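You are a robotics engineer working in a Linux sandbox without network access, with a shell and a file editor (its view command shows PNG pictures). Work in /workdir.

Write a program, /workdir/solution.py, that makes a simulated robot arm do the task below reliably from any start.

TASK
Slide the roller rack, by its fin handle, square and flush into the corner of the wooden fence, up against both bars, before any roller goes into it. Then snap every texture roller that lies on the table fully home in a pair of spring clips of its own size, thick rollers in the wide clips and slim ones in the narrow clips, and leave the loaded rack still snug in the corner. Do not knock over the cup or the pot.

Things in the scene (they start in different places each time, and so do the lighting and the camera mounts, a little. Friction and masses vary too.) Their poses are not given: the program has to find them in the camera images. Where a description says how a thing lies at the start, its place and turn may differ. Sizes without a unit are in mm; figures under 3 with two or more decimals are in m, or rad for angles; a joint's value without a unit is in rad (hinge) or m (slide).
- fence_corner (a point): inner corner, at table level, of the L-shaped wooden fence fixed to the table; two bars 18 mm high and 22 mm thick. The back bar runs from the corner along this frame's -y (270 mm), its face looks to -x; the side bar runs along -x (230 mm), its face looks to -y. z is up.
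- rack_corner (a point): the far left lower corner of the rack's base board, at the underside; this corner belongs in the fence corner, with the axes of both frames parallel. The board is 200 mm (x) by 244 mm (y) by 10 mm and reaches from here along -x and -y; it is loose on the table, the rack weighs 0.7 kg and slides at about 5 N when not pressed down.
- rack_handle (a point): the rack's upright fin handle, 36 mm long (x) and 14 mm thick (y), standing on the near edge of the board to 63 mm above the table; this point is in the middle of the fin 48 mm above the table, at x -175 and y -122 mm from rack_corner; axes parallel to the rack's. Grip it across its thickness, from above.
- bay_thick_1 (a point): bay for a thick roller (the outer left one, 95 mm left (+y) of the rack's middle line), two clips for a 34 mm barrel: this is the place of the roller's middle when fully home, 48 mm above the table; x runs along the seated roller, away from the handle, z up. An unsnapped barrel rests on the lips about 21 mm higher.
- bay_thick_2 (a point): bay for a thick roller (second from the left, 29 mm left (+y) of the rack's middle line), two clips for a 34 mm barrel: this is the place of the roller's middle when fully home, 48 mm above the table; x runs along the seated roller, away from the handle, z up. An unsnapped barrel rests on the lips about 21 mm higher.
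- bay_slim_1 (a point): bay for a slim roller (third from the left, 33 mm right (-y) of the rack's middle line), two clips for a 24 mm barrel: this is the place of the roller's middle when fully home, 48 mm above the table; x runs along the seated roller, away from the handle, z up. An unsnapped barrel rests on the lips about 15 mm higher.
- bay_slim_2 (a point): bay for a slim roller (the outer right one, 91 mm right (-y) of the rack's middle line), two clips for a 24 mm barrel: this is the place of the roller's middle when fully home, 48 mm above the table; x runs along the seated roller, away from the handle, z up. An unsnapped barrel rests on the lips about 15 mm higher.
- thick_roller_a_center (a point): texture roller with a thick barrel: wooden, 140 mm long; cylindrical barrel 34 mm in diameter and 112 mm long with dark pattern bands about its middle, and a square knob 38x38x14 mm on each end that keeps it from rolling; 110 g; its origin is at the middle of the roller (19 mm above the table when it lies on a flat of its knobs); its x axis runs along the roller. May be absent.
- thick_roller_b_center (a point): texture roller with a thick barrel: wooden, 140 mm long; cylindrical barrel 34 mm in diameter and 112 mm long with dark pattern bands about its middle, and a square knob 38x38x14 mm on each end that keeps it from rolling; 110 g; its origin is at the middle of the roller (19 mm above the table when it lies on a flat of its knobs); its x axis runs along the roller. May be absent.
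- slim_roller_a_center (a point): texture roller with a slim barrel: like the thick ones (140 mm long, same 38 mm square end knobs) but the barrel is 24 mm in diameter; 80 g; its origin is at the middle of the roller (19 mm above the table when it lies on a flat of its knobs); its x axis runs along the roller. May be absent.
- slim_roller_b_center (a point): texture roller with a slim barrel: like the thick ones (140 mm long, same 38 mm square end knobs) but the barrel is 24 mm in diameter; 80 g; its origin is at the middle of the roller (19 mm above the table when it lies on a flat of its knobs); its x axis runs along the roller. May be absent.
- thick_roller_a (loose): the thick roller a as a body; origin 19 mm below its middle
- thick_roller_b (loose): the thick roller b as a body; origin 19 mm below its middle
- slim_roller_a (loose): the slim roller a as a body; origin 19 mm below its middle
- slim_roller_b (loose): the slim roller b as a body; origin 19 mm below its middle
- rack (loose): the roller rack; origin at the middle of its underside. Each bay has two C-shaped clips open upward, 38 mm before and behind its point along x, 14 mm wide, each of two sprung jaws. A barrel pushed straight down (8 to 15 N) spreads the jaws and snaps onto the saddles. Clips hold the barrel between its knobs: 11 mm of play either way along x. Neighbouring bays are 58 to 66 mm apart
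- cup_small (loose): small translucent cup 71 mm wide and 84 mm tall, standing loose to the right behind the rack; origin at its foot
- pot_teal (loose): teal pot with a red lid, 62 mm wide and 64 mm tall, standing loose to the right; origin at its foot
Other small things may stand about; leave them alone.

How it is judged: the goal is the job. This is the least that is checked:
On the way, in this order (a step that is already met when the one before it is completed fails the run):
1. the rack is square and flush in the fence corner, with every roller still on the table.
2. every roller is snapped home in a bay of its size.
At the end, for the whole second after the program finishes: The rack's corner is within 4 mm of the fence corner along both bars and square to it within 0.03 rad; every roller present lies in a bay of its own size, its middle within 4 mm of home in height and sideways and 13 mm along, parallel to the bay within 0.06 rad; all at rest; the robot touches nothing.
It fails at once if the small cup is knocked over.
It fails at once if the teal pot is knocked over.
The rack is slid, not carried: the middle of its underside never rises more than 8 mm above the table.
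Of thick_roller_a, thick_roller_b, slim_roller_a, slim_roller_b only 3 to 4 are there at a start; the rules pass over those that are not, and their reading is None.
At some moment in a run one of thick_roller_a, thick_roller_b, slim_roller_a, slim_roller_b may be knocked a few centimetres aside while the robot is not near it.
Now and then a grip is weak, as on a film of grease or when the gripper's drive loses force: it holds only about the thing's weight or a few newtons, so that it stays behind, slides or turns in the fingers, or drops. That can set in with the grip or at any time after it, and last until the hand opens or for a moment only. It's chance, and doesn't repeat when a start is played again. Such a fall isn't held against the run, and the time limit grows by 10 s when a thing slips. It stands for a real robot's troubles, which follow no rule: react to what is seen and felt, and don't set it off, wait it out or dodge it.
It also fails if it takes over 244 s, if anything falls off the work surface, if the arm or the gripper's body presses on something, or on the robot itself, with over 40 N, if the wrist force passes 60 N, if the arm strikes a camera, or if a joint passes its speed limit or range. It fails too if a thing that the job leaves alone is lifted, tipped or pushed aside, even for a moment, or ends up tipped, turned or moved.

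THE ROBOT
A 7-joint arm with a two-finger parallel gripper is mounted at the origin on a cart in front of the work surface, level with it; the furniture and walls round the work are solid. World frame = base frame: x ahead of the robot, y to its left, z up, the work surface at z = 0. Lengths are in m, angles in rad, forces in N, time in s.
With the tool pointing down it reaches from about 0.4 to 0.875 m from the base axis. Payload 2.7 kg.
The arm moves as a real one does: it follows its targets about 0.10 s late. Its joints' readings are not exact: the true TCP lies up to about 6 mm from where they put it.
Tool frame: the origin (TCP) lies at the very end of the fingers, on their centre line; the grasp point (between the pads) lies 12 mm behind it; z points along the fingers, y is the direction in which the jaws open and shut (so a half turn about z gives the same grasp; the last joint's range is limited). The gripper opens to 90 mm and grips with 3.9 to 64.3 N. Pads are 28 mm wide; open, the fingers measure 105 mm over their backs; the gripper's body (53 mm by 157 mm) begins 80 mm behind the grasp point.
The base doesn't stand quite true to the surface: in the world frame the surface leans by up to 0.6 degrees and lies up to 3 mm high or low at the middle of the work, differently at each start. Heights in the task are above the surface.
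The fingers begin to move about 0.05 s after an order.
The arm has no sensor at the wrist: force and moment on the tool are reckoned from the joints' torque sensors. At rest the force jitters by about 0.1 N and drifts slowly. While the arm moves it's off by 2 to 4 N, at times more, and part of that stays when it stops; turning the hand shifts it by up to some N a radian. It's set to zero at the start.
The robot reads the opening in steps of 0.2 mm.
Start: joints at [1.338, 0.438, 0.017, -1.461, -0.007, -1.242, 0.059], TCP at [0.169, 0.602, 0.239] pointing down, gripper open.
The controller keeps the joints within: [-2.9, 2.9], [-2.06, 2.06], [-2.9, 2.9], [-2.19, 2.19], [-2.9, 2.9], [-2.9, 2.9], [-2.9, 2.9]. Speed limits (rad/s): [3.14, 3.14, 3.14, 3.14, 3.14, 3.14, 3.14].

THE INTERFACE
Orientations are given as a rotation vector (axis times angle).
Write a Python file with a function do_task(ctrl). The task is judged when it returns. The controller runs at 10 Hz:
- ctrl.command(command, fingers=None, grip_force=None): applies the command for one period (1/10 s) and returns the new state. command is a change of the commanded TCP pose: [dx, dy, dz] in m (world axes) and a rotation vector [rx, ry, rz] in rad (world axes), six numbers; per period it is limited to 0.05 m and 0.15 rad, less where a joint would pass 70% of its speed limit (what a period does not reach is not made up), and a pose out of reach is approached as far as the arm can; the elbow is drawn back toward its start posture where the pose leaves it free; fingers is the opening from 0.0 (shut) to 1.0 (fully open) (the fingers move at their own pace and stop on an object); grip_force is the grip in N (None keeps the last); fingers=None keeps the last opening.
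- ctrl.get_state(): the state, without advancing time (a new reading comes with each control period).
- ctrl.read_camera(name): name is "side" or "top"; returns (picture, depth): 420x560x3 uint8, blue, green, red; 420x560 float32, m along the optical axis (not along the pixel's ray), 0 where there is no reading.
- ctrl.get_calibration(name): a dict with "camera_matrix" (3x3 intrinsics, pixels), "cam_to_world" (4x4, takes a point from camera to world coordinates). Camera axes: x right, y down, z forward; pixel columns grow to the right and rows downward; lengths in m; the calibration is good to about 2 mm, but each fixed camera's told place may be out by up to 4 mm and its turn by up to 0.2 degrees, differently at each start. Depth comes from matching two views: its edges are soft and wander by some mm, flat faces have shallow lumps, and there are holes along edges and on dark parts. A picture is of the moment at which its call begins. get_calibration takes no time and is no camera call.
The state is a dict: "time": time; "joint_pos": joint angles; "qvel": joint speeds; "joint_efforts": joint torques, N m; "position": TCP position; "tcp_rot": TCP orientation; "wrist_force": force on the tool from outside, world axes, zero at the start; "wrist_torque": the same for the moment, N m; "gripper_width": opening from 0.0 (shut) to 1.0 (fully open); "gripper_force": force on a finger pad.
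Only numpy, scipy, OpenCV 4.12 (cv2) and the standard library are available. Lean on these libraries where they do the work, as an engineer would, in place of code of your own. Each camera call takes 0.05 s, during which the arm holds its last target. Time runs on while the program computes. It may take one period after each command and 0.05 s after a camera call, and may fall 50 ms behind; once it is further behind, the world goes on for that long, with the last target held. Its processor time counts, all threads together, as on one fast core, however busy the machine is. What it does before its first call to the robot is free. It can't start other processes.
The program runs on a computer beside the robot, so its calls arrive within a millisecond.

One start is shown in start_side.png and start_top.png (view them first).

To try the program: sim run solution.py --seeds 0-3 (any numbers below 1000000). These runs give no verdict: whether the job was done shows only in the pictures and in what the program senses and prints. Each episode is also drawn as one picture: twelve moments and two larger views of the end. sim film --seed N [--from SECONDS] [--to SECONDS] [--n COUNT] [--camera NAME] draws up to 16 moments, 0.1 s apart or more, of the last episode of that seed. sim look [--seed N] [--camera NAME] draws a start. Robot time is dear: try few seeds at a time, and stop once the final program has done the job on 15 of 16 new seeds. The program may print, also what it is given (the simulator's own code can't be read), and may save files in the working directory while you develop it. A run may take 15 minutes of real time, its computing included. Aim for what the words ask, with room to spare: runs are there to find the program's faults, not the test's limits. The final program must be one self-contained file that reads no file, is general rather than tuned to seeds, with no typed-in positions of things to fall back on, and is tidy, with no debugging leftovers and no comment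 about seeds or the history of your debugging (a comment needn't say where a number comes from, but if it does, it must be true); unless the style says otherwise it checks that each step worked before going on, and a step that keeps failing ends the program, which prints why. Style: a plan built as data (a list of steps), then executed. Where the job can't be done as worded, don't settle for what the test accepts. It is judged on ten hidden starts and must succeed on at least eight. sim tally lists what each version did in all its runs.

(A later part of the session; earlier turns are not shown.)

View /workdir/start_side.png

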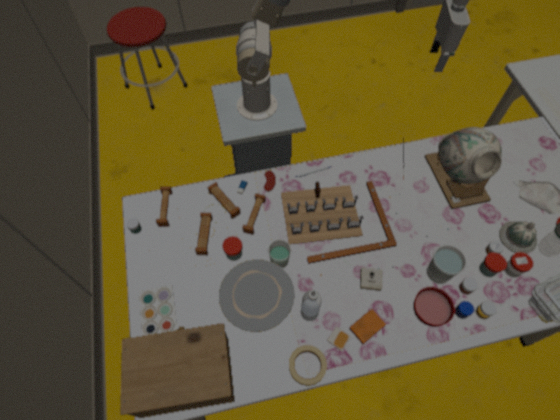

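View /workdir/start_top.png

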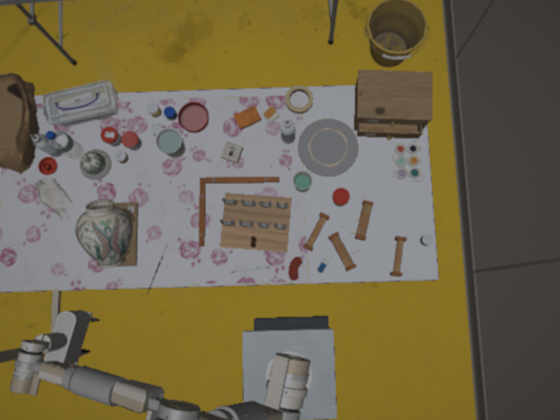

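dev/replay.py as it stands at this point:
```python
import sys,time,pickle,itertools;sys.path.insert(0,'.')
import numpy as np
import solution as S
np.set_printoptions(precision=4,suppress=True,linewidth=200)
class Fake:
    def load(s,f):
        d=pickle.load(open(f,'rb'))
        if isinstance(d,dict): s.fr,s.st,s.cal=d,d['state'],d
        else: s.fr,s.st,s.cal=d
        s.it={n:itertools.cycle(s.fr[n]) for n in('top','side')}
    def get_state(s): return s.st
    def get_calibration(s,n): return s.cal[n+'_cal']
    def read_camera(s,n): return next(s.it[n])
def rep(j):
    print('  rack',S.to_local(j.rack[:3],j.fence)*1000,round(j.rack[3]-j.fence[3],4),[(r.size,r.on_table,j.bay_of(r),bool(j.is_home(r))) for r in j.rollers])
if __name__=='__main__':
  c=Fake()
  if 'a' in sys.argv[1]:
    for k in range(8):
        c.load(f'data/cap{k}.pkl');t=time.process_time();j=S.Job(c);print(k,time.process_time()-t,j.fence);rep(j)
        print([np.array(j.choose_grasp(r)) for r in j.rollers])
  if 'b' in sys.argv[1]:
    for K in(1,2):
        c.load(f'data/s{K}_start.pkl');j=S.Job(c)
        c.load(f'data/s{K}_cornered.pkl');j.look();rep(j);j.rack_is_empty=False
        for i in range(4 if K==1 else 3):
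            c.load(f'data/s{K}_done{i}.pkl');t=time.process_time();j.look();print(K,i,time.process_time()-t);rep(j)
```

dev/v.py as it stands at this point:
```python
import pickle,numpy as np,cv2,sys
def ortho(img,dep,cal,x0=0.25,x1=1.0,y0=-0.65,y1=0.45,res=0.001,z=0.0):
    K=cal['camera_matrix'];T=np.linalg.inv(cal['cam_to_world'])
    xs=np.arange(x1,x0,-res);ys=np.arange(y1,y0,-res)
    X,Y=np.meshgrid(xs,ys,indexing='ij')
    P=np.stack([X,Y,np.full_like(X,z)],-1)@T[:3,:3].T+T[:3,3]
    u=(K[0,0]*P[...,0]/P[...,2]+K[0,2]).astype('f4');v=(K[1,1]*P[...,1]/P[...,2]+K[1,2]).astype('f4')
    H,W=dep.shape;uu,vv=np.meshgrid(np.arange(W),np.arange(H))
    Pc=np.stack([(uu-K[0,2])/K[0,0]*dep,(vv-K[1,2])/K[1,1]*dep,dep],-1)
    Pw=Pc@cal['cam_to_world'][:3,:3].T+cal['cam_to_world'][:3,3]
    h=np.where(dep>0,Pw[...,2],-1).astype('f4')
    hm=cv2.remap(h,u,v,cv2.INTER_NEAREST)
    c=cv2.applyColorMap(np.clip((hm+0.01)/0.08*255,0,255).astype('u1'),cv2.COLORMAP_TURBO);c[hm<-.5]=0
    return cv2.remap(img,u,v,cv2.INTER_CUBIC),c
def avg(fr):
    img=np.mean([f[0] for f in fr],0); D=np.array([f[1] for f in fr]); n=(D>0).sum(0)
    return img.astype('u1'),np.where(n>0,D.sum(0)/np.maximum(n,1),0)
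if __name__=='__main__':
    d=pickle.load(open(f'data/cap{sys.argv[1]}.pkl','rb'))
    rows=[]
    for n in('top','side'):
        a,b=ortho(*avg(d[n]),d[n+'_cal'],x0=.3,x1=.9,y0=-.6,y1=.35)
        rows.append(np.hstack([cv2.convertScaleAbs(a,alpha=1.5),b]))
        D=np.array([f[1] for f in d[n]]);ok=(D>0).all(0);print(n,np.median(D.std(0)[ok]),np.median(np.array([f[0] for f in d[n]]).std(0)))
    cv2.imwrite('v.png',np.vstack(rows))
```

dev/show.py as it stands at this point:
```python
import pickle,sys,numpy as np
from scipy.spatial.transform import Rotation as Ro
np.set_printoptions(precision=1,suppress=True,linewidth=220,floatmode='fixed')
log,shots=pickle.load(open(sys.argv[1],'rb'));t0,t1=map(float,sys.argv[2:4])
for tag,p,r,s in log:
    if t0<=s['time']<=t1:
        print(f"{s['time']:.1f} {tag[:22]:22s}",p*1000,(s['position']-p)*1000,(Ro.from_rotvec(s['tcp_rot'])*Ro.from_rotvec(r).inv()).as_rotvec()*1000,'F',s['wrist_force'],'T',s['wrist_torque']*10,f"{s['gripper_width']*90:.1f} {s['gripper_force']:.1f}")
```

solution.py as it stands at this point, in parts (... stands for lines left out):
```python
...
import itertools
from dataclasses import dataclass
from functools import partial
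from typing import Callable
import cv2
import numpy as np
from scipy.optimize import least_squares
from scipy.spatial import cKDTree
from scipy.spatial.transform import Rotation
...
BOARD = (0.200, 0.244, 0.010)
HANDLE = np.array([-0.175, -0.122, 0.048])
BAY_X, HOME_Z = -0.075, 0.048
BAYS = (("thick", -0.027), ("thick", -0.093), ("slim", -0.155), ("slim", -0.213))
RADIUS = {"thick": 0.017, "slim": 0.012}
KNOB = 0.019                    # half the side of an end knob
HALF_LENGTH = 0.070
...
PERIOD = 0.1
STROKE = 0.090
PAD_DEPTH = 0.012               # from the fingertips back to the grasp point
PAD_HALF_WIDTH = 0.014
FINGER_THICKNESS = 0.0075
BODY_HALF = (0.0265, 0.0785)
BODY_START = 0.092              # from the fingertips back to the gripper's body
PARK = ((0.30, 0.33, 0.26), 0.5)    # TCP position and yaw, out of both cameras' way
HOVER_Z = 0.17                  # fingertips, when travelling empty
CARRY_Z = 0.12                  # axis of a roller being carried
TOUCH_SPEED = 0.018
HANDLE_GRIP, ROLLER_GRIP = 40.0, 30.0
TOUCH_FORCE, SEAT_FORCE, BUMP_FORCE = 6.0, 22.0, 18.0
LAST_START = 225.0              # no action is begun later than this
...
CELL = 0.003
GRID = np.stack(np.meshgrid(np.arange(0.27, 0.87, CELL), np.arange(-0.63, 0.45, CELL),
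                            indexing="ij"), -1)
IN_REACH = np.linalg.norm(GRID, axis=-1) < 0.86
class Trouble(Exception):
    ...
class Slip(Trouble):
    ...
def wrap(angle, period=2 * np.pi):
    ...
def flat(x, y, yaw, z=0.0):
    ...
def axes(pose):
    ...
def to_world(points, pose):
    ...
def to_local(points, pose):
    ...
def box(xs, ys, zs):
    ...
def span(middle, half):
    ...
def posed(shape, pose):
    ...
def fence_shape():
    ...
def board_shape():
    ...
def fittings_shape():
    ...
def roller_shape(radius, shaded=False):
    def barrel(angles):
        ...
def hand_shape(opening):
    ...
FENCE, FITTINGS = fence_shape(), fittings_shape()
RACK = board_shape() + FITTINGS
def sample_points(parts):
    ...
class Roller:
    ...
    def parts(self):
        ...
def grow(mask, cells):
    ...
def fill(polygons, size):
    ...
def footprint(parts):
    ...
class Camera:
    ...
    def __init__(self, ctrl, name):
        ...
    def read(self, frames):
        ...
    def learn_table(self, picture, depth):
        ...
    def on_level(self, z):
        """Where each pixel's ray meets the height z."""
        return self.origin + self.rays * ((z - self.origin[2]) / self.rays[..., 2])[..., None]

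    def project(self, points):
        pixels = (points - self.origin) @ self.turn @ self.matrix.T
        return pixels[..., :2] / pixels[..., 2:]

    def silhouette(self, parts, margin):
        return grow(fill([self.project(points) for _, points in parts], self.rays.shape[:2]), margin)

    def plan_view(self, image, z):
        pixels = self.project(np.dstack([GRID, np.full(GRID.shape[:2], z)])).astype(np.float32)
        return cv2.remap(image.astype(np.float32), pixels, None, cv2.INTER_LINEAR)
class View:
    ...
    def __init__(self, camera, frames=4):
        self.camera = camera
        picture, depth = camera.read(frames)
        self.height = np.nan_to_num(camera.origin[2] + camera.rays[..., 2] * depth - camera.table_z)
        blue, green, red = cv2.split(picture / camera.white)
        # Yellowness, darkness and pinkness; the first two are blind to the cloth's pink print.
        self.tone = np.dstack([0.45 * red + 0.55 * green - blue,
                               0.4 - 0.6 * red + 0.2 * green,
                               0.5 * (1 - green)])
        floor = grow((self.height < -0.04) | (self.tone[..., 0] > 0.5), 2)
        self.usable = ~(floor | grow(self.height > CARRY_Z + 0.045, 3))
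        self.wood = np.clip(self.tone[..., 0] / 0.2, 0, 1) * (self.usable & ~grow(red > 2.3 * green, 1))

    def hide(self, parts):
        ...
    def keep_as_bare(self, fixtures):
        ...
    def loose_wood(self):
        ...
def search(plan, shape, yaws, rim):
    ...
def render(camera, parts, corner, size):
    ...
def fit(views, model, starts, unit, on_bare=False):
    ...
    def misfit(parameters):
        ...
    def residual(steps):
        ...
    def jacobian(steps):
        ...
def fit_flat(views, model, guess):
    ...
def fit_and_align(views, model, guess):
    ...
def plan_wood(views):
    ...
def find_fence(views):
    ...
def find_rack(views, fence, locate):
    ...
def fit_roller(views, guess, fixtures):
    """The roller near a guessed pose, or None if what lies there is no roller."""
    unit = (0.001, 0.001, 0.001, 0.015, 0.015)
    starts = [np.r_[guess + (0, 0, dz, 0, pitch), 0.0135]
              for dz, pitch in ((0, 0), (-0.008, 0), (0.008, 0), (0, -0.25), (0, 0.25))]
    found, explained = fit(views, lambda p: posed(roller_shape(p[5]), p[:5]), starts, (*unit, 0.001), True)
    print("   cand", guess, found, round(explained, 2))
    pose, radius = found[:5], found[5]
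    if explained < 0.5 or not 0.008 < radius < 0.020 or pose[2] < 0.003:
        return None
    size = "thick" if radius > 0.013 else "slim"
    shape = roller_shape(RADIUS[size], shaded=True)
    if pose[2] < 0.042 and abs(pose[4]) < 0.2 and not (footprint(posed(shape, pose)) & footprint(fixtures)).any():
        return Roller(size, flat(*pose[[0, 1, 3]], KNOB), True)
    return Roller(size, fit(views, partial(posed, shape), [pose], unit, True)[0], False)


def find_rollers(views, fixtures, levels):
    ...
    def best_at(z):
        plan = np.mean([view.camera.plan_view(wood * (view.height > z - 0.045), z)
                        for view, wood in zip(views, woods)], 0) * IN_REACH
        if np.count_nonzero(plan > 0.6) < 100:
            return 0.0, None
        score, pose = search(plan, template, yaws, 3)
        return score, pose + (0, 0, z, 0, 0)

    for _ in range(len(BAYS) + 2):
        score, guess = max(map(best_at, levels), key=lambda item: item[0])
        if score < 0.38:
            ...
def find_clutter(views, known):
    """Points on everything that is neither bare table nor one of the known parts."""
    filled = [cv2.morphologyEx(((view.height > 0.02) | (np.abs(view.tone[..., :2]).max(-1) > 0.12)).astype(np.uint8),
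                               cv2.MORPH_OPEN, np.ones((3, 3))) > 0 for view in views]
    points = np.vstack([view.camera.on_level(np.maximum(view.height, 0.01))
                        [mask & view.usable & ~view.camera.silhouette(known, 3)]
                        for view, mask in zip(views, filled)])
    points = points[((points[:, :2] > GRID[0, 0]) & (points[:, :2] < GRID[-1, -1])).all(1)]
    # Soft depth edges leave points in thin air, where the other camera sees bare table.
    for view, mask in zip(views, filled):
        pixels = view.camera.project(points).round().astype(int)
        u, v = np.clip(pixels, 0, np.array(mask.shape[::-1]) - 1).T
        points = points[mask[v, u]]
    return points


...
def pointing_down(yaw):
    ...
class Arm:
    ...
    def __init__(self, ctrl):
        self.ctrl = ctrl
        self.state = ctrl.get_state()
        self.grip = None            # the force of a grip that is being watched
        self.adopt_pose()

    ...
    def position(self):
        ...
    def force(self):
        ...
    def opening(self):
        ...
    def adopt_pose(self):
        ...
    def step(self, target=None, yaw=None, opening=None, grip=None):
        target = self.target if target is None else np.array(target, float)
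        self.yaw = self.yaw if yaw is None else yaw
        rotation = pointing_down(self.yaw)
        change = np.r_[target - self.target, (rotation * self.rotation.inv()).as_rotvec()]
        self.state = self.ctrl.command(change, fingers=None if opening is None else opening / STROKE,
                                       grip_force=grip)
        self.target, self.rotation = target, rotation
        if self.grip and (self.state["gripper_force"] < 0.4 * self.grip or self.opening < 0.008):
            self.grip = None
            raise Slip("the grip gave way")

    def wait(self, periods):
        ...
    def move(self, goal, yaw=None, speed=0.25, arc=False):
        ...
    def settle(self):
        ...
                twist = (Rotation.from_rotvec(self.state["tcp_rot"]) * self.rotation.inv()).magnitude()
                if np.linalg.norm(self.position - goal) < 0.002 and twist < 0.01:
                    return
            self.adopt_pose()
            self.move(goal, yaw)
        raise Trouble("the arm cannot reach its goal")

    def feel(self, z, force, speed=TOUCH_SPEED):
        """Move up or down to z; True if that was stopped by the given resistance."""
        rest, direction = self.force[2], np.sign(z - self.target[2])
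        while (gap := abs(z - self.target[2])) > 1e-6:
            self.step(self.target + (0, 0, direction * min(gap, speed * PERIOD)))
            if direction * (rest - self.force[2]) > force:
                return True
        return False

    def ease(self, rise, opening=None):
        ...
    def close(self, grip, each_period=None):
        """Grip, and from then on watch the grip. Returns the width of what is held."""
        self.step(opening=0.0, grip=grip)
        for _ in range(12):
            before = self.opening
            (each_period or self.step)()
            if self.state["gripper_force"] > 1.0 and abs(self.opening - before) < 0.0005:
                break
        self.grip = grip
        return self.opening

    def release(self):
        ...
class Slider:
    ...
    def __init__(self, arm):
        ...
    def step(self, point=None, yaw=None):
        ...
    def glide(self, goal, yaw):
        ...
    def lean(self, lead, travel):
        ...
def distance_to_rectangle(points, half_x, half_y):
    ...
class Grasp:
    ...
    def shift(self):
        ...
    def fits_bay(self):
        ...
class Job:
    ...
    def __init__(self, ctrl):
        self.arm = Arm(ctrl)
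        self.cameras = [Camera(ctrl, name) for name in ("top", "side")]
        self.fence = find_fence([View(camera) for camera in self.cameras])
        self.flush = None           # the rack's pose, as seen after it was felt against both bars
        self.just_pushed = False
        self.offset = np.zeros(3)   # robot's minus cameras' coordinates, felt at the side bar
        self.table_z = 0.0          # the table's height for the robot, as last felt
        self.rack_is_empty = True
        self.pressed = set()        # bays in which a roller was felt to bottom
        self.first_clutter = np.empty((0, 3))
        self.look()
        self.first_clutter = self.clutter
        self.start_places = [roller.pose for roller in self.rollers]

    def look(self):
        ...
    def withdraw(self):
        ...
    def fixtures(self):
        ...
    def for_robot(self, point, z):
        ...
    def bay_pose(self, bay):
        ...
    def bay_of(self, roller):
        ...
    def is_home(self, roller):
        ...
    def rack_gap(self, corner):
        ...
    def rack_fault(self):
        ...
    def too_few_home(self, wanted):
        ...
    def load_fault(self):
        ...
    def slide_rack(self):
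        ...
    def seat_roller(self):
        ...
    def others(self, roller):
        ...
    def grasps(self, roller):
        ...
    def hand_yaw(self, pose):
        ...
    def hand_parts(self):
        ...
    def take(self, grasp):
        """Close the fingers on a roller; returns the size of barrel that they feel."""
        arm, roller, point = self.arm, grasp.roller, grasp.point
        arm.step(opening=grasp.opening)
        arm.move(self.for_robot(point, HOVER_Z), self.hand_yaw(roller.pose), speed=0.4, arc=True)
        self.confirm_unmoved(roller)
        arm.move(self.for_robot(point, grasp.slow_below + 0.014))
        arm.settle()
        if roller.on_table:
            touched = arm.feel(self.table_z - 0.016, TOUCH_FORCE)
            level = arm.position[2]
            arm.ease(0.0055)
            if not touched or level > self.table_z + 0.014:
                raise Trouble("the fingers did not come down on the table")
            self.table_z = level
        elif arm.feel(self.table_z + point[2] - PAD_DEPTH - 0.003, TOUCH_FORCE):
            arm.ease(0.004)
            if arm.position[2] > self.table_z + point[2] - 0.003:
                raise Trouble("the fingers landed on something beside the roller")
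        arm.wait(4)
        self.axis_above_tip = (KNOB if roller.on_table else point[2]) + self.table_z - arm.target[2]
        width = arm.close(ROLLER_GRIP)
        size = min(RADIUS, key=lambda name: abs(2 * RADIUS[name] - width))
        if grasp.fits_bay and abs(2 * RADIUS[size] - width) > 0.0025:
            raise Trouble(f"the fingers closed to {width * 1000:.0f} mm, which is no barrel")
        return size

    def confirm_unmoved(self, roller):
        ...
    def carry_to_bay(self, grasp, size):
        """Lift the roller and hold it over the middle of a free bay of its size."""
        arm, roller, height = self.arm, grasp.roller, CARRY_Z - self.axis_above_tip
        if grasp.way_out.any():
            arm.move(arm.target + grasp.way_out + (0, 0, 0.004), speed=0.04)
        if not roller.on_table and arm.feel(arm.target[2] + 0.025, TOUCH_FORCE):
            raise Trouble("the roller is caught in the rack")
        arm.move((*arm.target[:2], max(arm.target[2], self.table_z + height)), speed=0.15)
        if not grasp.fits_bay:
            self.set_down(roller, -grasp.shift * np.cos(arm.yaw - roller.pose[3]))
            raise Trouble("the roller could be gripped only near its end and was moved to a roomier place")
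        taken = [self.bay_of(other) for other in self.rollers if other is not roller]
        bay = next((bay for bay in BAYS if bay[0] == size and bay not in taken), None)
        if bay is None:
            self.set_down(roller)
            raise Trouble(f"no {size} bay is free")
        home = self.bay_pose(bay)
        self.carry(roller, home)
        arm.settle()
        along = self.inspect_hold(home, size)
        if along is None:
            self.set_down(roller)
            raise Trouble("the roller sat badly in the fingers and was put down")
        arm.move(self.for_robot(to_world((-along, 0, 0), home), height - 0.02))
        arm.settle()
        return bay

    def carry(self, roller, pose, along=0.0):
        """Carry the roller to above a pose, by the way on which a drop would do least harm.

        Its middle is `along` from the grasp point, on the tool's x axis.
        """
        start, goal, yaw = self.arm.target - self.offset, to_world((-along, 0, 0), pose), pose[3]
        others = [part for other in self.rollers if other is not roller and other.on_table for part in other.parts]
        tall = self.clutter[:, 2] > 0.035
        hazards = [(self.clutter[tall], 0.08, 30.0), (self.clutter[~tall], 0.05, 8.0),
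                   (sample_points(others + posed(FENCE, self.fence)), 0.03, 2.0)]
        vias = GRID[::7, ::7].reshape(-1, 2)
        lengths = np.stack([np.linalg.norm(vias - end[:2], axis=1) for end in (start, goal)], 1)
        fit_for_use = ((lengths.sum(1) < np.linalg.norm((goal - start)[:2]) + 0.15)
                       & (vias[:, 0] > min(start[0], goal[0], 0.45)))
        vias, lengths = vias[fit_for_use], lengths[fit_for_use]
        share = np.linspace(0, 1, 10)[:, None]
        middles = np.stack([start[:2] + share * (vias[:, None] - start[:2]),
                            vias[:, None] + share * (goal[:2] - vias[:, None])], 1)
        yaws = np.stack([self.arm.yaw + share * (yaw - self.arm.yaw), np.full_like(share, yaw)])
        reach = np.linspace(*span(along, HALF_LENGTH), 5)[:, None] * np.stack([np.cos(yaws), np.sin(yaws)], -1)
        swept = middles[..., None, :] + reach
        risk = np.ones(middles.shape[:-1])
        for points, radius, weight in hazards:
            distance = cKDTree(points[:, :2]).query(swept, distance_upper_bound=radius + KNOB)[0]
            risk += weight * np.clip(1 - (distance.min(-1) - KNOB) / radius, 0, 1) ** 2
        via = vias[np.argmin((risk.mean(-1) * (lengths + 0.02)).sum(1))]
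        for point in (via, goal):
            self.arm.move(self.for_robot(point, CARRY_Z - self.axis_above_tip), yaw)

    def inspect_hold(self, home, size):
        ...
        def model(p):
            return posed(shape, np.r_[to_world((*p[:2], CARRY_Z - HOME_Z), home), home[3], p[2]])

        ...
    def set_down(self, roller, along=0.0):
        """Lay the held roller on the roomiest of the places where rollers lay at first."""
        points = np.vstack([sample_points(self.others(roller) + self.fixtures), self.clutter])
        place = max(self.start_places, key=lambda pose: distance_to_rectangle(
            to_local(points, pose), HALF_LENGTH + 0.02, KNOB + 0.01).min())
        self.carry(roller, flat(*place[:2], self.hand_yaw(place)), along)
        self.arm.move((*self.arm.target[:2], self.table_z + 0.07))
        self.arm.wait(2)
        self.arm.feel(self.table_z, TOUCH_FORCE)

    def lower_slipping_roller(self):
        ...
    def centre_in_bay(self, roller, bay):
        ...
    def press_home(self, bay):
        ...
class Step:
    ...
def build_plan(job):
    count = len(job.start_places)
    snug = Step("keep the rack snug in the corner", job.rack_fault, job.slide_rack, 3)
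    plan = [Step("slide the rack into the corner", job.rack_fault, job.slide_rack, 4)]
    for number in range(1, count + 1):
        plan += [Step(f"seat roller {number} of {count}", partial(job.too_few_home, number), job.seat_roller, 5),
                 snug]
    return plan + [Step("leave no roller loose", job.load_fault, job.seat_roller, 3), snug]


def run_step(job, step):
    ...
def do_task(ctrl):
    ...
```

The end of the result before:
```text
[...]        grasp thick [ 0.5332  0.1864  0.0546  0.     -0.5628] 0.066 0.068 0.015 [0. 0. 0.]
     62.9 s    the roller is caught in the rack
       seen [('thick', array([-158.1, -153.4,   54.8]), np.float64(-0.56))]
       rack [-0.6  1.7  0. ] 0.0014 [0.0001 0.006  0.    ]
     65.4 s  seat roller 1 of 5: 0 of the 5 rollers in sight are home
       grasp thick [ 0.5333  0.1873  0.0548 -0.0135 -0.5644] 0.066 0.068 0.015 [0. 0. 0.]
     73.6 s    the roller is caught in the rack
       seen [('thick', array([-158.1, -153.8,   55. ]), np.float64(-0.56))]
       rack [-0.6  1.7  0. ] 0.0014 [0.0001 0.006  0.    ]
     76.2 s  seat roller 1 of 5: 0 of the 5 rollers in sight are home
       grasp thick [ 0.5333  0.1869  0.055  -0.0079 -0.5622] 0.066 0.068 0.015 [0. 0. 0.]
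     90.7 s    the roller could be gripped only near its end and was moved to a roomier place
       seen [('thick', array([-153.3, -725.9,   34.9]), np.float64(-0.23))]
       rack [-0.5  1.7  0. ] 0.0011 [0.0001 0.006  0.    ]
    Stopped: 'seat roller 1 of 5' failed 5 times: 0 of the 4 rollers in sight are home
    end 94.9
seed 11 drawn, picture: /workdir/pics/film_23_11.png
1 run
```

```bash
cd /workdir; cat > dev/t12.py <<'E'
import sys,glob,os;sys.path.insert(0,'dev')
from replay import *
import cv2
from v import ortho
key=sys.argv[1];c=Fake();fs=sorted(glob.glob(f'data/r{key}/f*.pkl'));mt=os.path.getmtime(f'data/r{key}/log.pkl');fs=[f for f in fs if os.path.getmtime(f)>=mt]
looks=[fs[0]]+[f for f in fs if np.linalg.norm(pickle.load(open(f,'rb'))[1]['position']-(.3,.33,.26))<.02]
want=[int(a) for a in sys.argv[2:]];rows=[]
for i,f in enumerate(looks):
    if i>1 and i not in want: continue
    c.load(f);print('look',i)
    if i==0: j=S.Job(c)
    else: j.look();j.rack_is_empty=False
    if i in want:
        r=[]
        for cam in j.cameras:
            u,v=cam.project(np.array([.55,-.12,0])).astype(int);Z=3;im=cv2.resize(cam.read(2)[0][v-85:v+85,u-160:u+160]*1.4,None,fx=Z,fy=Z,interpolation=cv2.INTER_CUBIC).clip(0,255).astype('u1')
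            for ro in j.rollers:
                for _,pts in ro.parts[2:]: cv2.polylines(im,[cv2.convexHull(((cam.project(pts)-(u-160,v-85)+.5)*Z).astype('i4'))],True,(0,255,0),1)
            r.append(im)
        rows.append(np.hstack(r))
cv2.imwrite('v.png',np.vstack(rows))
E
python3 dev/t12.py 269324 0 2 6; python3 dev/show.py data/r269324/log.pkl 49.8 52.3 | cut -c1-170
```

View /workdir/v.png

```text
look 0
   cand [ 0.648  -0.291   0.022   1.0996  0.    ] [ 0.6463 -0.2902  0.0206  1.067   0.0056  0.0162] 0.84
   cand [ 0.543  -0.387   0.022   1.0996  0.    ] [ 0.5444 -0.3853  0.0198  1.0262  0.0178  0.016 ] 0.88
   cand [ 0.417  -0.354   0.022   1.5708  0.    ] [ 0.4177 -0.3531  0.0211  1.5568  0.0265  0.0111] 0.9
   cand [ 0.447  -0.207   0.022   0.9425  0.    ] [ 0.4478 -0.207   0.0204  0.9328  0.0055  0.0109] 0.85
   rack [-28.3 -75.1   0. ] -0.2152 [0. 0. 0.]
look 1
   cand [ 0.648  -0.291   0.022   1.0996  0.    ] [ 0.6461 -0.2905  0.0196  1.0655  0.0126  0.0162] 0.86
   cand [ 0.543  -0.387   0.022   1.0996  0.    ] [ 0.5442 -0.3855  0.0187  1.0273  0.0212  0.016 ] 0.88
   cand [ 0.417  -0.354   0.022   1.5708  0.    ] [ 0.4175 -0.3533  0.0202  1.5568  0.0273  0.0111] 0.94
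   cand [ 0.501  -0.201   0.022   0.9425  0.    ] [ 0.5011 -0.2008  0.02    0.9381  0.0131  0.0107] 0.93
   cand [ 0.351  -0.027   0.022   2.8274  0.    ] [ 0.3497 -0.0288  0.0148  2.9025  0.0823  0.0157] 0.85
   rack [-0.4  1.8  0. ] 0.001 [0. 0. 0.]
look 2
   cand [ 0.645  -0.294   0.022   1.0996  0.    ] [ 0.6466 -0.2901  0.019   1.0808 -0.0105  0.0162] 0.94
   cand [ 0.417  -0.354   0.022   1.5708  0.    ] [ 0.4175 -0.3536  0.0201  1.5536  0.0204  0.0111] 0.93
   cand [ 0.501  -0.201   0.022   0.9425  0.    ] [ 0.5011 -0.2008  0.02    0.9383  0.0134  0.0107] 0.93
   cand [0.534  0.183  0.075  0.1571 0.    ] [ 0.5354  0.1867  0.0519  0.0286 -0.4717  0.0171] 0.87
   seen [('thick', array([-158.1, -154.2,   54.7]), np.float64(-0.56))]
   rack [-0.5  1.7  0. ] 0.0013 [0. 0. 0.]
look 6
   cand [ 0.645  -0.294   0.022   1.0996  0.    ] [ 0.6467 -0.29    0.019   1.0809 -0.0119  0.0162] 0.93
   cand [ 0.417  -0.354   0.022   1.5708  0.    ] [ 0.4175 -0.3536  0.0202  1.5541  0.0197  0.0111] 0.93
   cand [ 0.558 -0.366  0.022  1.885  0.   ] [ 0.5571 -0.3648  0.0219  1.9576 -0.0151  0.0134] 0.73
   cand [ 0.519  -0.39    0.022   1.2566  0.    ] [ 0.5253 -0.3852  0.0346  1.1619 -0.2275  0.017 ] 0.82
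   seen [('thick', array([-153.5, -726. ,   34.8]), np.float64(-0.23))]
   rack [-0.5  1.7  0. ] 0.0008 [0. 0. 0.]
49.9 feel/command           [589.2 192.5  85.5] [0.5 1.0 3.7] [ 2.3 -3.2 -1.0] F [-2.1  1.5  1.2] T [-0.3 -1.1  1.2] 68.0 0.0
50.0 feel/command           [589.2 192.5  83.7] [0.3 0.8 3.3] [ 1.5 -2.6 -0.7] F [-2.0  1.4  1.4] T [-0.2 -1.2  1.2] 68.0 0.0
50.1 feel/command           [589.2 192.5  81.9] [0.2 0.6 2.9] [ 0.9 -2.1 -0.4] F [-1.2  1.9  1.0] T [-0.3 -0.9  1.2] 68.0 0.0
50.2 feel/command           [589.2 192.5  80.1] [0.2 0.5 2.7] [ 0.5 -1.8 -0.3] F [-1.1  1.7  1.7] T [-0.1 -1.2  1.0] 68.0 0.0
50.3 feel/command           [589.2 192.5  78.3] [0.2 0.5 2.6] [ 0.3 -1.7 -0.2] F [-1.0  0.7  1.5] T [-0.0 -1.0  0.5] 68.0 0.0
50.4 feel/command           [589.2 192.5  78.0] [0.1 0.4 1.3] [ 0.0 -1.4 -0.1] F [-1.2  1.2  1.1] T [-0.1 -1.0  0.8] 68.0 0.0
50.5 take/command           [589.2 192.5  78.0] [0.0 0.4 0.8] [-0.1 -1.3 -0.1] F [-1.1  1.2  1.3] T [-0.2 -0.9  0.9] 68.0 0.0
50.6 take/command           [589.2 192.5  78.0] [0.1 0.4 0.6] [-0.2 -1.3 -0.0] F [-1.1  1.3  1.3] T [-0.2 -0.9  0.8] 68.0 0.0
50.7 take/command           [589.2 192.5  78.0] [0.1 0.4 0.4] [-0.3 -1.1 -0.0] F [-1.2  1.2  0.9] T [-0.1 -0.8  0.8] 68.0 0.0
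50.8 take/command           [589.2 192.5  78.0] [-0.0  0.3  0.2] [-0.4 -0.8 -0.0] F [-1.2  0.9  1.0] T [-0.1 -0.9  0.7] 68.0 0.0
50.9 close/command          [589.2 192.5  78.0] [-0.1  0.3  0.1] [-0.6 -0.5 -0.0] F [-1.4  1.0  0.9] T [-0.1 -0.9  0.6] 65.5 0.0
51.0 close/command          [589.2 192.5  78.0] [-0.1  0.3 -0.1] [-0.7 -0.2 -0.0] F [-1.5  0.9  1.0] T [-0.1 -0.8  0.7] 55.0 0.0
51.1 close/command          [589.2 192.5  78.0] [-0.1  0.3 -0.3] [-0.8 -0.0 -0.0] F [-1.4  1.1  1.1] T [-0.1 -1.0  0.8] 43.0 0.0
51.2 close/command          [589.2 192.5  78.0] [ 0.1 -0.4 -0.3] [-1.7 -0.1 -0.2] F [-2.2 -0.3  2.6] T [-3.0  0.9  1.1] 38.0 30.0
51.3 close/command          [589.2 192.5  78.0] [ 0.1 -0.3 -0.3] [-1.5 -0.0 -0.3] F [-2.6 -0.4  3.3] T [-3.4  1.5  1.1] 38.0 30.0
51.4 feel/command           [589.2 192.5  79.8] [ 0.2 -0.2 -2.2] [-1.4  0.1 -0.2] F [-2.7 -0.7  3.4] T [-3.9  2.3  1.2] 38.0 30.0
51.5 feel/command           [589.2 192.5  81.6] [ 0.3  0.1 -3.5] [-0.9 -0.7 -0.3] F [-3.0 -0.6  0.8] T [-3.6  1.4  1.0] 38.0 30.0
51.6 feel/command           [589.2 192.5  83.4] [ 0.3  0.7 -3.4] [ 0.4 -1.7 -0.2] F [-2.7  0.2 -0.7] T [-0.0 -1.3  0.4] 38.0 30.0
51.7 feel/command           [589.2 192.5  85.2] [-0.8  0.9 -3.0] [ 0.5 -0.1  0.1] F [-3.2  0.2 -0.5] T [ 0.1 -1.3  0.4] 38.0 30.0
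51.8 feel/command           [589.2 192.5  87.0] [-1.5  0.3 -2.7] [-0.6  0.8  0.4] F [-2.6  0.4 -1.5] T [-0.3 -0.8  0.5] 38.0 30.0
51.9 feel/command           [589.2 192.5  88.8] [-2.2 -0.2 -2.7] [-1.2  1.9  0.2] F [-2.4  0.3 -1.9] T [-0.4 -0.5  0.6] 38.0 30.0
52.0 feel/command           [589.2 192.5  90.6] [-2.1 -0.3 -2.5] [-1.3  2.0  0.0] F [-2.6  0.3 -2.8] T [-0.5 -0.1  0.7] 38.0 30.0
52.1 ease/command           [589.2 192.5  91.2] [-0.9  0.0 -0.5] [-0.6 -0.2  0.0] F [-2.9  0.6 -0.6] T [-0.3 -0.3  0.8] 40.7 0.0
52.2 release/command        [589.2 192.5  91.2] [-0.2  0.2  0.7] [-0.1 -1.5 -0.0] F [-2.3  0.2 -0.5] T [-0.3 -0.3  0.5] 50.6 0.0
52.3 release/command        [589.2 192.5  91.2] [-0.1  0.3  0.9] [-0.1 -1.6 -0.0] F [-2.0  0.4 -0.6] T [-0.3 -0.1  0.6] 53.5 0.0
```

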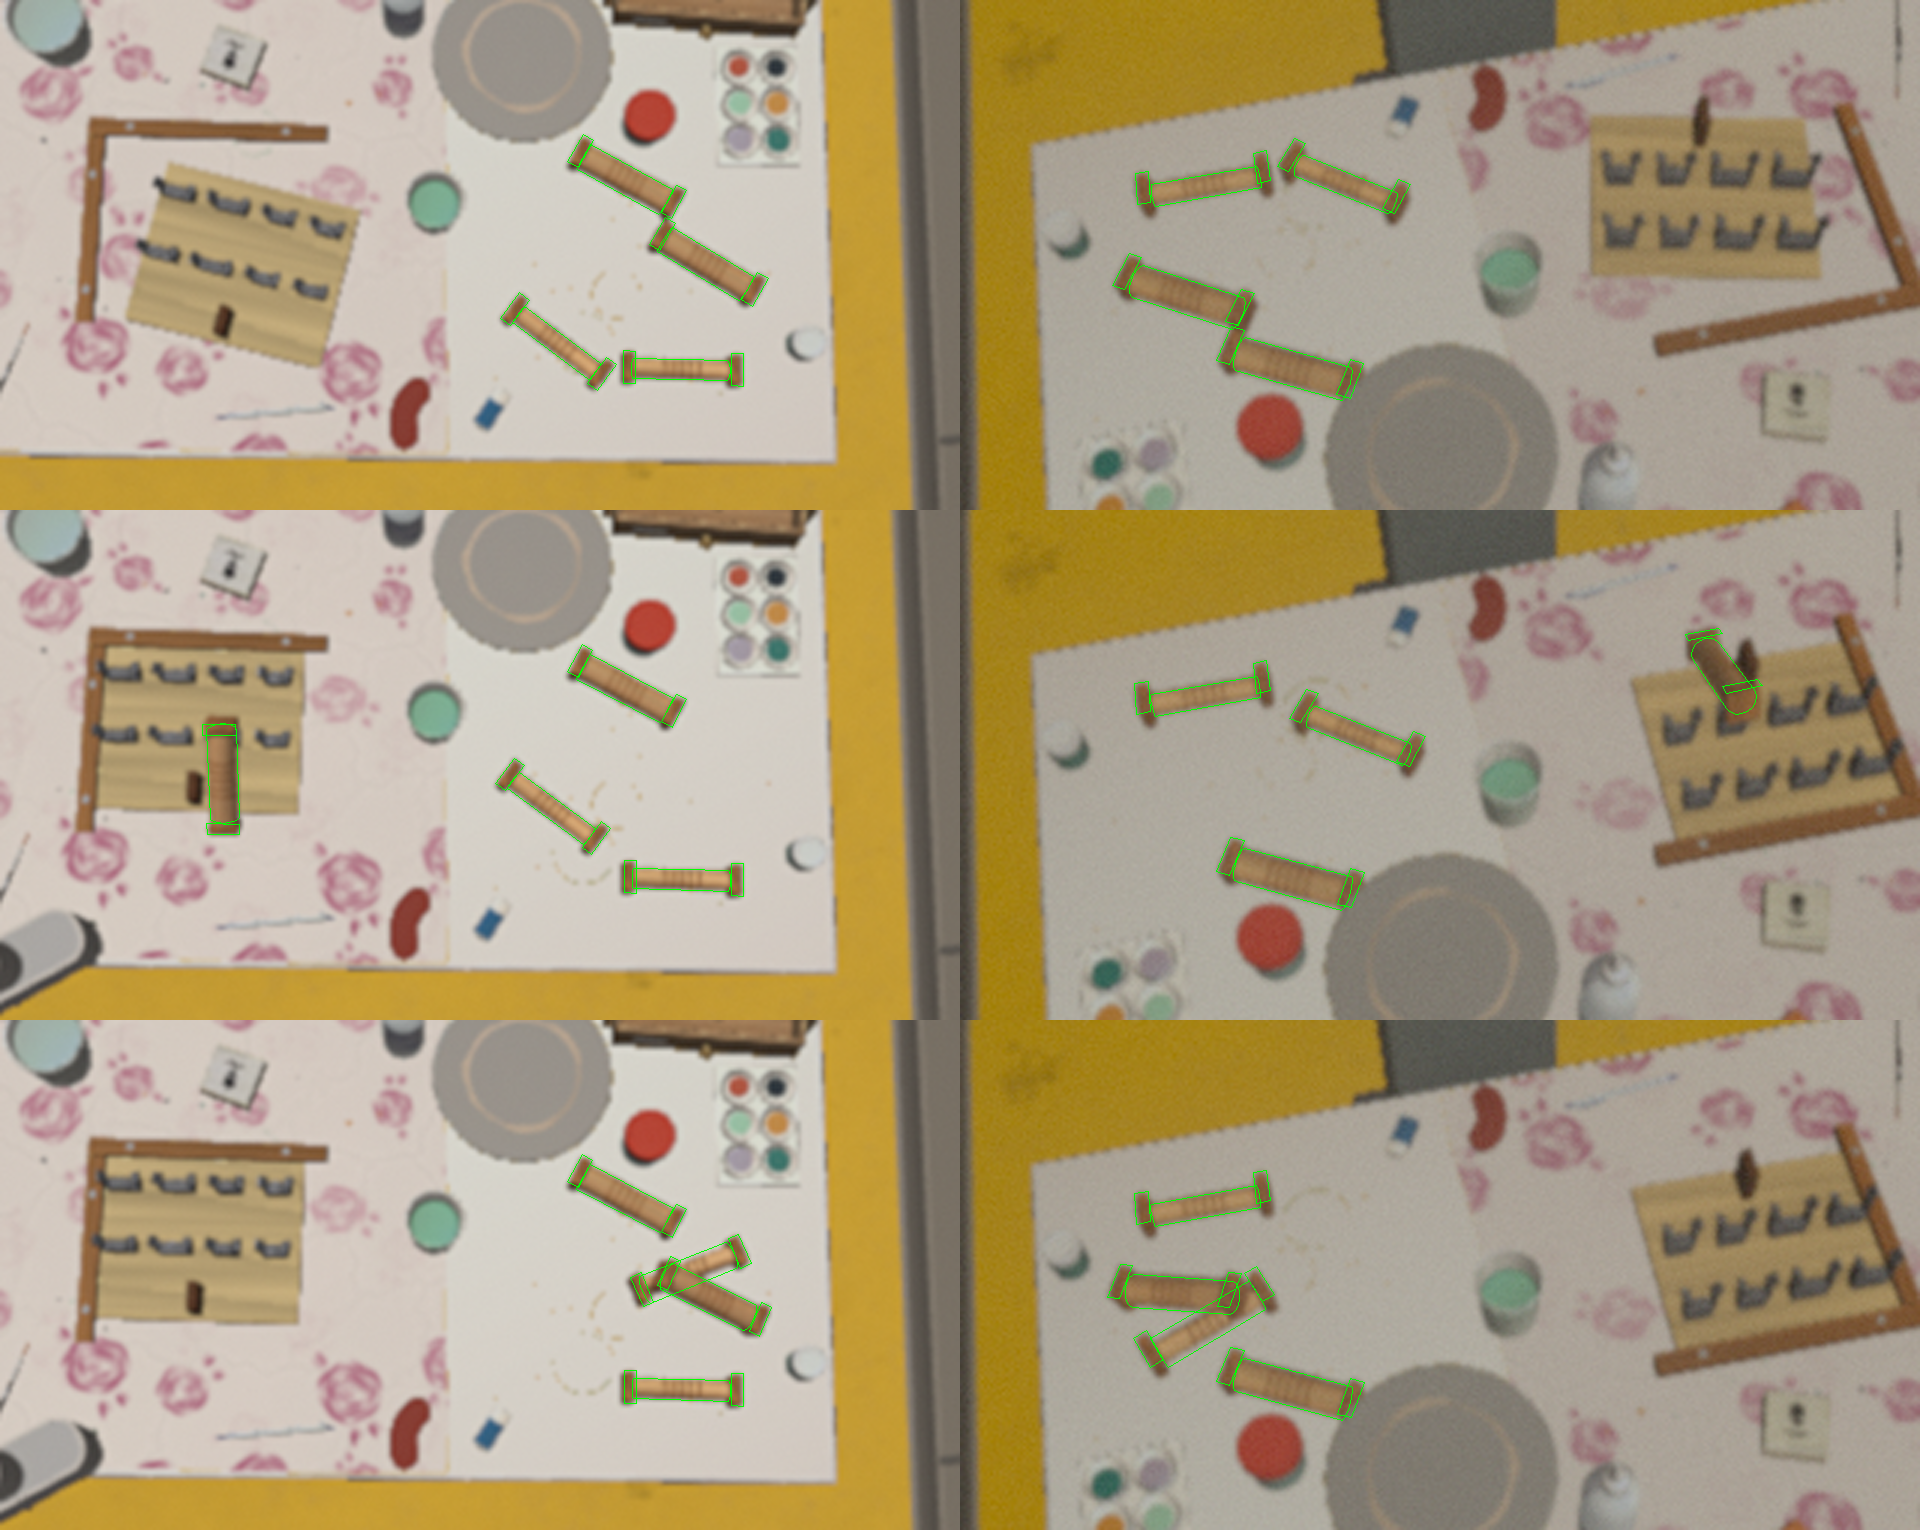

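```bash
cd /workdir; python3 - <<'E'
s=open('solution.py').read()
def rep(a,b):
    global s
    assert s.count(a)==1,a
    s=s.replace(a,b)
rep("~grow(red > 2.3 * green, 1))","~grow((red > 2.0 * green) & (red > 0.5), 1))")
rep('''    size = "thick" if radius > 0.013 else "slim"
''','''    # It must be wood from knob to knob, and stand off the table.
    spine = to_world([(x, 0, radius) for x in np.linspace(-0.06, 0.06, 7)], pose)
    wood = np.max([view.camera.look_up(view.wood, spine) for view in views], 0)
    height = np.mean([view.camera.look_up(view.height, spine) for view in views])
    print("   spine", wood.min().round(2), height.round(4))
    if wood.min() < 0.4 or height < 0.013:
        return None
    size = "thick" if radius > 0.013 else "slim"
''')
rep('''    def silhouette(''','''    def look_up(self, image, points):
        u, v = np.clip(self.project(points).round().astype(int), 0, np.array(image.shape[::-1]) - 1).T
        return image[v, u]

    def silhouette(''')
rep('''        pixels = view.camera.project(points).round().astype(int)
        u, v = np.clip(pixels, 0, np.array(mask.shape[::-1]) - 1).T
        points = points[mask[v, u]]
''','''        points = points[view.camera.look_up(mask, points)]
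''')
rep("score < 0.38","score < 0.42")
rep('''        self.grip = None            # the force of a grip that is being watched
''','''        self.grip = None            # the force and width of a grip that is being watched
''')
rep('''        if self.grip and (self.state["gripper_force"] < 0.4 * self.grip or self.opening < 0.008):
            self.grip = None
            raise Slip("the grip gave way")
''','''        if self.grip:
            force, width = self.grip
            if self.state["gripper_force"] < 0.4 * force or not 0.008 < self.opening < width + 0.002:
                self.grip = None
                raise Slip("the grip gave way")
''')
rep("self.grip = grip\n","self.grip = grip, self.opening\n")
rep('''    def feel(self, z, force, speed=TOUCH_SPEED):
        """Move up or down to z; True if that was stopped by the given resistance."""
        rest, direction = self.force[2], np.sign(z - self.target[2])''','''    def feel(self, z, force, rest=None, speed=TOUCH_SPEED):
        """Move up or down to z; True if stopped by a resistance of `force` beyond `rest`."""
        rest, direction = self.force[2] if rest is None else rest, np.sign(z - self.target[2])''')
rep('''        if roller.on_table:
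            touched''','''        self.free_force = arm.force[2]
        if roller.on_table:
            touched''')
rep("arm.feel(arm.target[2] + 0.025, TOUCH_FORCE)","arm.feel(arm.target[2] + 0.025, TOUCH_FORCE + 1.0, self.free_force)")
rep('''        self.axis_above_tip = (KNOB if roller.on_table else point[2]) + self.table_z - arm.target[2]
''','''        self.axis_above_tip = point[2] + self.table_z - arm.target[2]
        self.droop = point[2] - roller.pose[2] + HALF_LENGTH * abs(np.sin(roller.pose[4]))
''')
rep("arm, roller, height = self.arm, grasp.roller, CARRY_Z - self.axis_above_tip","arm, roller, height = self.arm, grasp.roller, CARRY_Z - self.axis_above_tip + self.droop")
rep('''        if not grasp.fits_bay:
''','''        if not grasp.fits_bay or self.droop > 0.008:
''')
rep("the roller could be gripped only near its end and was moved to a roomier place","the roller could not be gripped level and by its middle, and was moved to a roomier place")
rep("self.arm.move(self.for_robot(point, CARRY_Z - self.axis_above_tip), yaw)","self.arm.move((*(point[:2] + self.offset[:2]), self.arm.target[2]), yaw)")
rep("arm.move((*arm.target[:2], max(arm.target[2], self.table_z + height)), speed=0.15)","arm.move((*arm.target[:2], self.table_z + height), speed=0.15)")
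rep("(*p[:2], CARRY_Z - HOME_Z)","(*p[:2], CARRY_Z + self.droop - HOME_Z)")
rep("self.table_z + 0.07))","self.table_z + self.droop + 0.05))")
rep("others + posed(FENCE, self.fence)), 0.03","others + posed(FENCE, self.fence) + posed(FITTINGS[-1:], self.rack)), 0.03")
rep("job.seat_roller, 5)","job.seat_roller, 6)")
rep('''        self.pressed = set() ''','''        self.free_force = self.axis_above_tip = self.droop = 0.0    # of the present grip
        self.pressed = set() ''')
open('solution.py','w').write(s)
E
python3 dev/t12.py 269324 0 2 6 | grep -v cand; python3 dev/replay.py ab | grep spine | sort -k2,2n | head -8;python3 dev/replay.py ab | grep spine | sort -k3,3n | head -5
(cat solution.py dev/tap.py dev/faults.py; echo "PLAN=dict(drop=(1,-.2),drop2=(5,-.27),knob=(3,-.018))") > dev/fb.py
sim run dev/fb.py --seeds 11-11 | grep -v -e '^       cand' -e changed -e spine
```

```text
look 0
   spine 1.0 0.0313
   spine 1.0 0.0305
   spine 1.0 0.0239
   spine 1.0 0.0245
   rack [-28.3 -75.1   0. ] -0.2152 [0. 0. 0.]
look 1
   spine 1.0 0.0313
   spine 1.0 0.0321
   spine 1.0 0.0259
   spine 1.0 0.0256
   rack [-0.4  1.8  0. ] 0.001 [0. 0. 0.]
look 2
   spine 1.0 0.0329
   spine 1.0 0.0265
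   spine 1.0 0.0267
   spine 1.0 0.0645
   seen [('thick', array([-158.1, -154.2,   54.7]), np.float64(-0.56))]
   rack [-0.5  1.7  0. ] 0.0013 [0. 0. 0.]
look 6
   spine 1.0 0.0314
   spine 1.0 0.0254
   spine 1.0 0.0302
   spine 1.0 0.0467
   seen [('thick', array([-153.5, -726. ,   34.8]), np.float64(-0.23))]
   rack [-0.5  1.7  0. ] 0.0008 [0. 0. 0.]
   spine 1.0 0.0227
   spine 1.0 0.0275
   spine 1.0 0.0327
   spine 1.0 0.0344
   spine 1.0 0.0227
   spine 1.0 0.0275
   spine 1.0 0.0327
   spine 1.0 0.0344
seed 11: ran (240.9 s, 23.7 s of it while the program computed)
  peaks (forces smoothed over 0.04 s; joint_speed as a share of its limit): {'wrist_N': 35.38, 'joint_speed': 0.39}
  printed:
    key 269324
       rack [-28.4 -75.1   0. ] -0.2149 [0. 0. 0.]
      0.0 s  slide the rack into the corner: the rack is 28.4 mm and 75.1 mm off the bars, -0.215 rad off square
       rack [-0.4  1.8  0. ] 0.0013 [0.0001 0.006  0.    ]
     21.2 s  seat roller 1 of 4: 0 of the 4 rollers in sight are home
       grasp thick [ 0.5442 -0.3855  0.019   1.0262  0.    ] 0.0 0.064 0.015 [0. 0. 0.]
       ** inject drop
     38.5 s    the grip gave way
       seen [('thick', array([-157.3, -153.5,   52. ]), np.float64(-0.49))]
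       rack [-0.7 -0.3  0. ] -0.0025 [0.0001 0.006  0.    ]
     41.2 s  seat roller 1 of 4: 0 of the 4 rollers in sight are home
       grasp thick [ 0.5341  0.1872  0.052  -0.0033 -0.4941] 0.02 0.064 0.0038 [0. 0. 0.]
     59.0 s    the roller could not be gripped level and by its middle, and was moved to a roomier place
       seen []
       rack [-4.8  0.   0. ] 0.0019 [0.0001 0.006  0.    ]
     63.3 s  seat roller 1 of 4: 0 of the 4 rollers in sight are home
       grasp thick [ 0.5432 -0.377   0.019   1.0296  0.    ] 0.0 0.064 0.015 [0. 0. 0.]
       hold [-0.0093  0.0032  0.0707] 0.74
       seen [('thick', array([-71.6, -25.4,  52.5]), np.float64(0.0))]
       rack [-5.1  1.5  0. ] 0.0056 [0.0001 0.006  0.    ]
     87.6 s  keep the rack snug in the corner: the rack is 4.7 mm and 0.3 mm off the bars, 0.004 rad off square
       seen [('thick', array([-66.9, -24.4,  52. ]), np.float64(0.02))]
       rack [-0.3  1.8  0. ] 0.0007 [0.0001 0.006  0.    ]
    101.3 s  seat roller 2 of 4: 1 of the 4 rollers in sight are home
       grasp slim [ 0.4175 -0.3532  0.019   1.5561  0.    ] 0.0 0.054 0.015 [0. 0. 0.]
       hold [-0.0008  0.0054  0.0775] 0.85
       seen [('thick', array([-66.9, -24.4,  51.9]), np.float64(0.02)), ('slim', array([ -71. , -152.3,   51.5]), np.float64(0.0))]
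       rack [-0.2  1.8  0. ] 0.001 [0.0001 0.006  0.    ]
    125.9 s  seat roller 3 of 4: 2 of the 4 rollers in sight are home
       grasp thick [ 0.6468 -0.2901  0.019   1.0818  0.    ] -0.008 0.048 0.0062 [0. 0. 0.]
       ** inject drop2
    145.1 s    the grip gave way
       seen [('thick', array([-159.4, -211.3,   53.1]), np.float64(-0.55)), ('slim', array([ -71. , -152.4,   51.9]), np.float64(0.0)), ('thick', array([-66.9, -24.6,  51.8]), np.float64(0.02))]
       rack [-0.1  1.5  0. ] -0.0014 [0.0001 0.006  0.    ]
    148.0 s  seat roller 3 of 4: 2 of the 4 rollers in sight are home
       grasp thick [ 0.5308  0.1295  0.0531 -0.0191 -0.5495] -0.008 0.056 0.0109 [0. 0. 0.]
    166.6 s    the roller could not be gripped level and by its middle, and was moved to a roomier place
       seen [('thick', array([-67. , -24.5,  51.7]), np.float64(0.02)), ('slim', array([ -71. , -152.4,   51.9]), np.float64(-0.0))]
       rack [-0.2  1.6  0. ] -0.0002 [0.0001 0.006  0.    ]
    171.1 s  seat roller 3 of 4: 2 of the 4 rollers in sight are home
       grasp thick [ 0.5433 -0.3755  0.019   1.0416  0.    ] 0.0 0.064 0.015 [0. 0. 0.]
       hold [-0.011   0.0023  0.3767] 0.84
    196.0 s    the roller sat badly in the fingers and was put down
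       seen [('thick', array([-67. , -24.6,  51.8]), np.float64(0.02)), ('slim', array([ -71. , -152.4,   51.8]), np.float64(-0.0))]
       rack [-0.2  1.5  0. ] -0.0004 [0.0001 0.006  0.    ]
    200.7 s  seat roller 3 of 4: 2 of the 4 rollers in sight are home
       grasp thick [ 0.5389 -0.3824  0.019   1.0343  0.    ] 0.0 0.064 0.015 [0. 0. 0.]
       hold [-0.0071  0.0061 -0.033 ] 0.91
       ** inject knob
       seen [('slim', array([ -71.1, -152.5,   52. ]), np.float64(-0.0)), ('thick', array([-67. , -24.6,  51.8]), np.float64(0.02)), ('thick', array([-55.4, -90.3,  60.9]), np.float64(-0.4))]
       rack [0.4 1.5 0. ] -0.0025 [0.0001 0.006  0.    ]
    222.6 s  seat roller 3 of 4: 2 of the 4 rollers in sight are home
       grasp thick [ 0.6373  0.2482  0.0609  3.1324 -0.3967] 0.007 0.054 0.01 [0. 0. 0.]
       seen [('slim', array([ -77.8, -152.3,   51.4]), np.float64(-0.01)), ('thick', array([-70.9, -90.9,  53.8]), np.float64(-0.01)), ('thick', array([-74. , -24.9,  52.9]), np.float64(0.01))]
       rack [-7.  2.  0.] 0.003 [0.0001 0.006  0.    ]
    Stopped: no time is left for 'keep the rack snug in the corner': the rack is 6.6 mm and -0.2 mm off the bars, 0.002 rad off square
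    end 236.8
seed 11 drawn, picture: /workdir/pics/film_24_11.png
1 run
Traceback (most recent call last):
  File "/workdir/dev/replay.py", line 21, in <module>
    print([np.array(j.choose_grasp(r)) for r in j.rollers])
                    ^^^^^^^^^^^^^^
AttributeError: 'Job' object has no attribute 'choose_grasp'
Traceback (most recent call last):
  File "/workdir/dev/replay.py", line 21, in <module>
    print([np.array(j.choose_grasp(r)) for r in j.rollers])
                    ^^^^^^^^^^^^^^
AttributeError: 'Job' object has no attribute 'choose_grasp'
```

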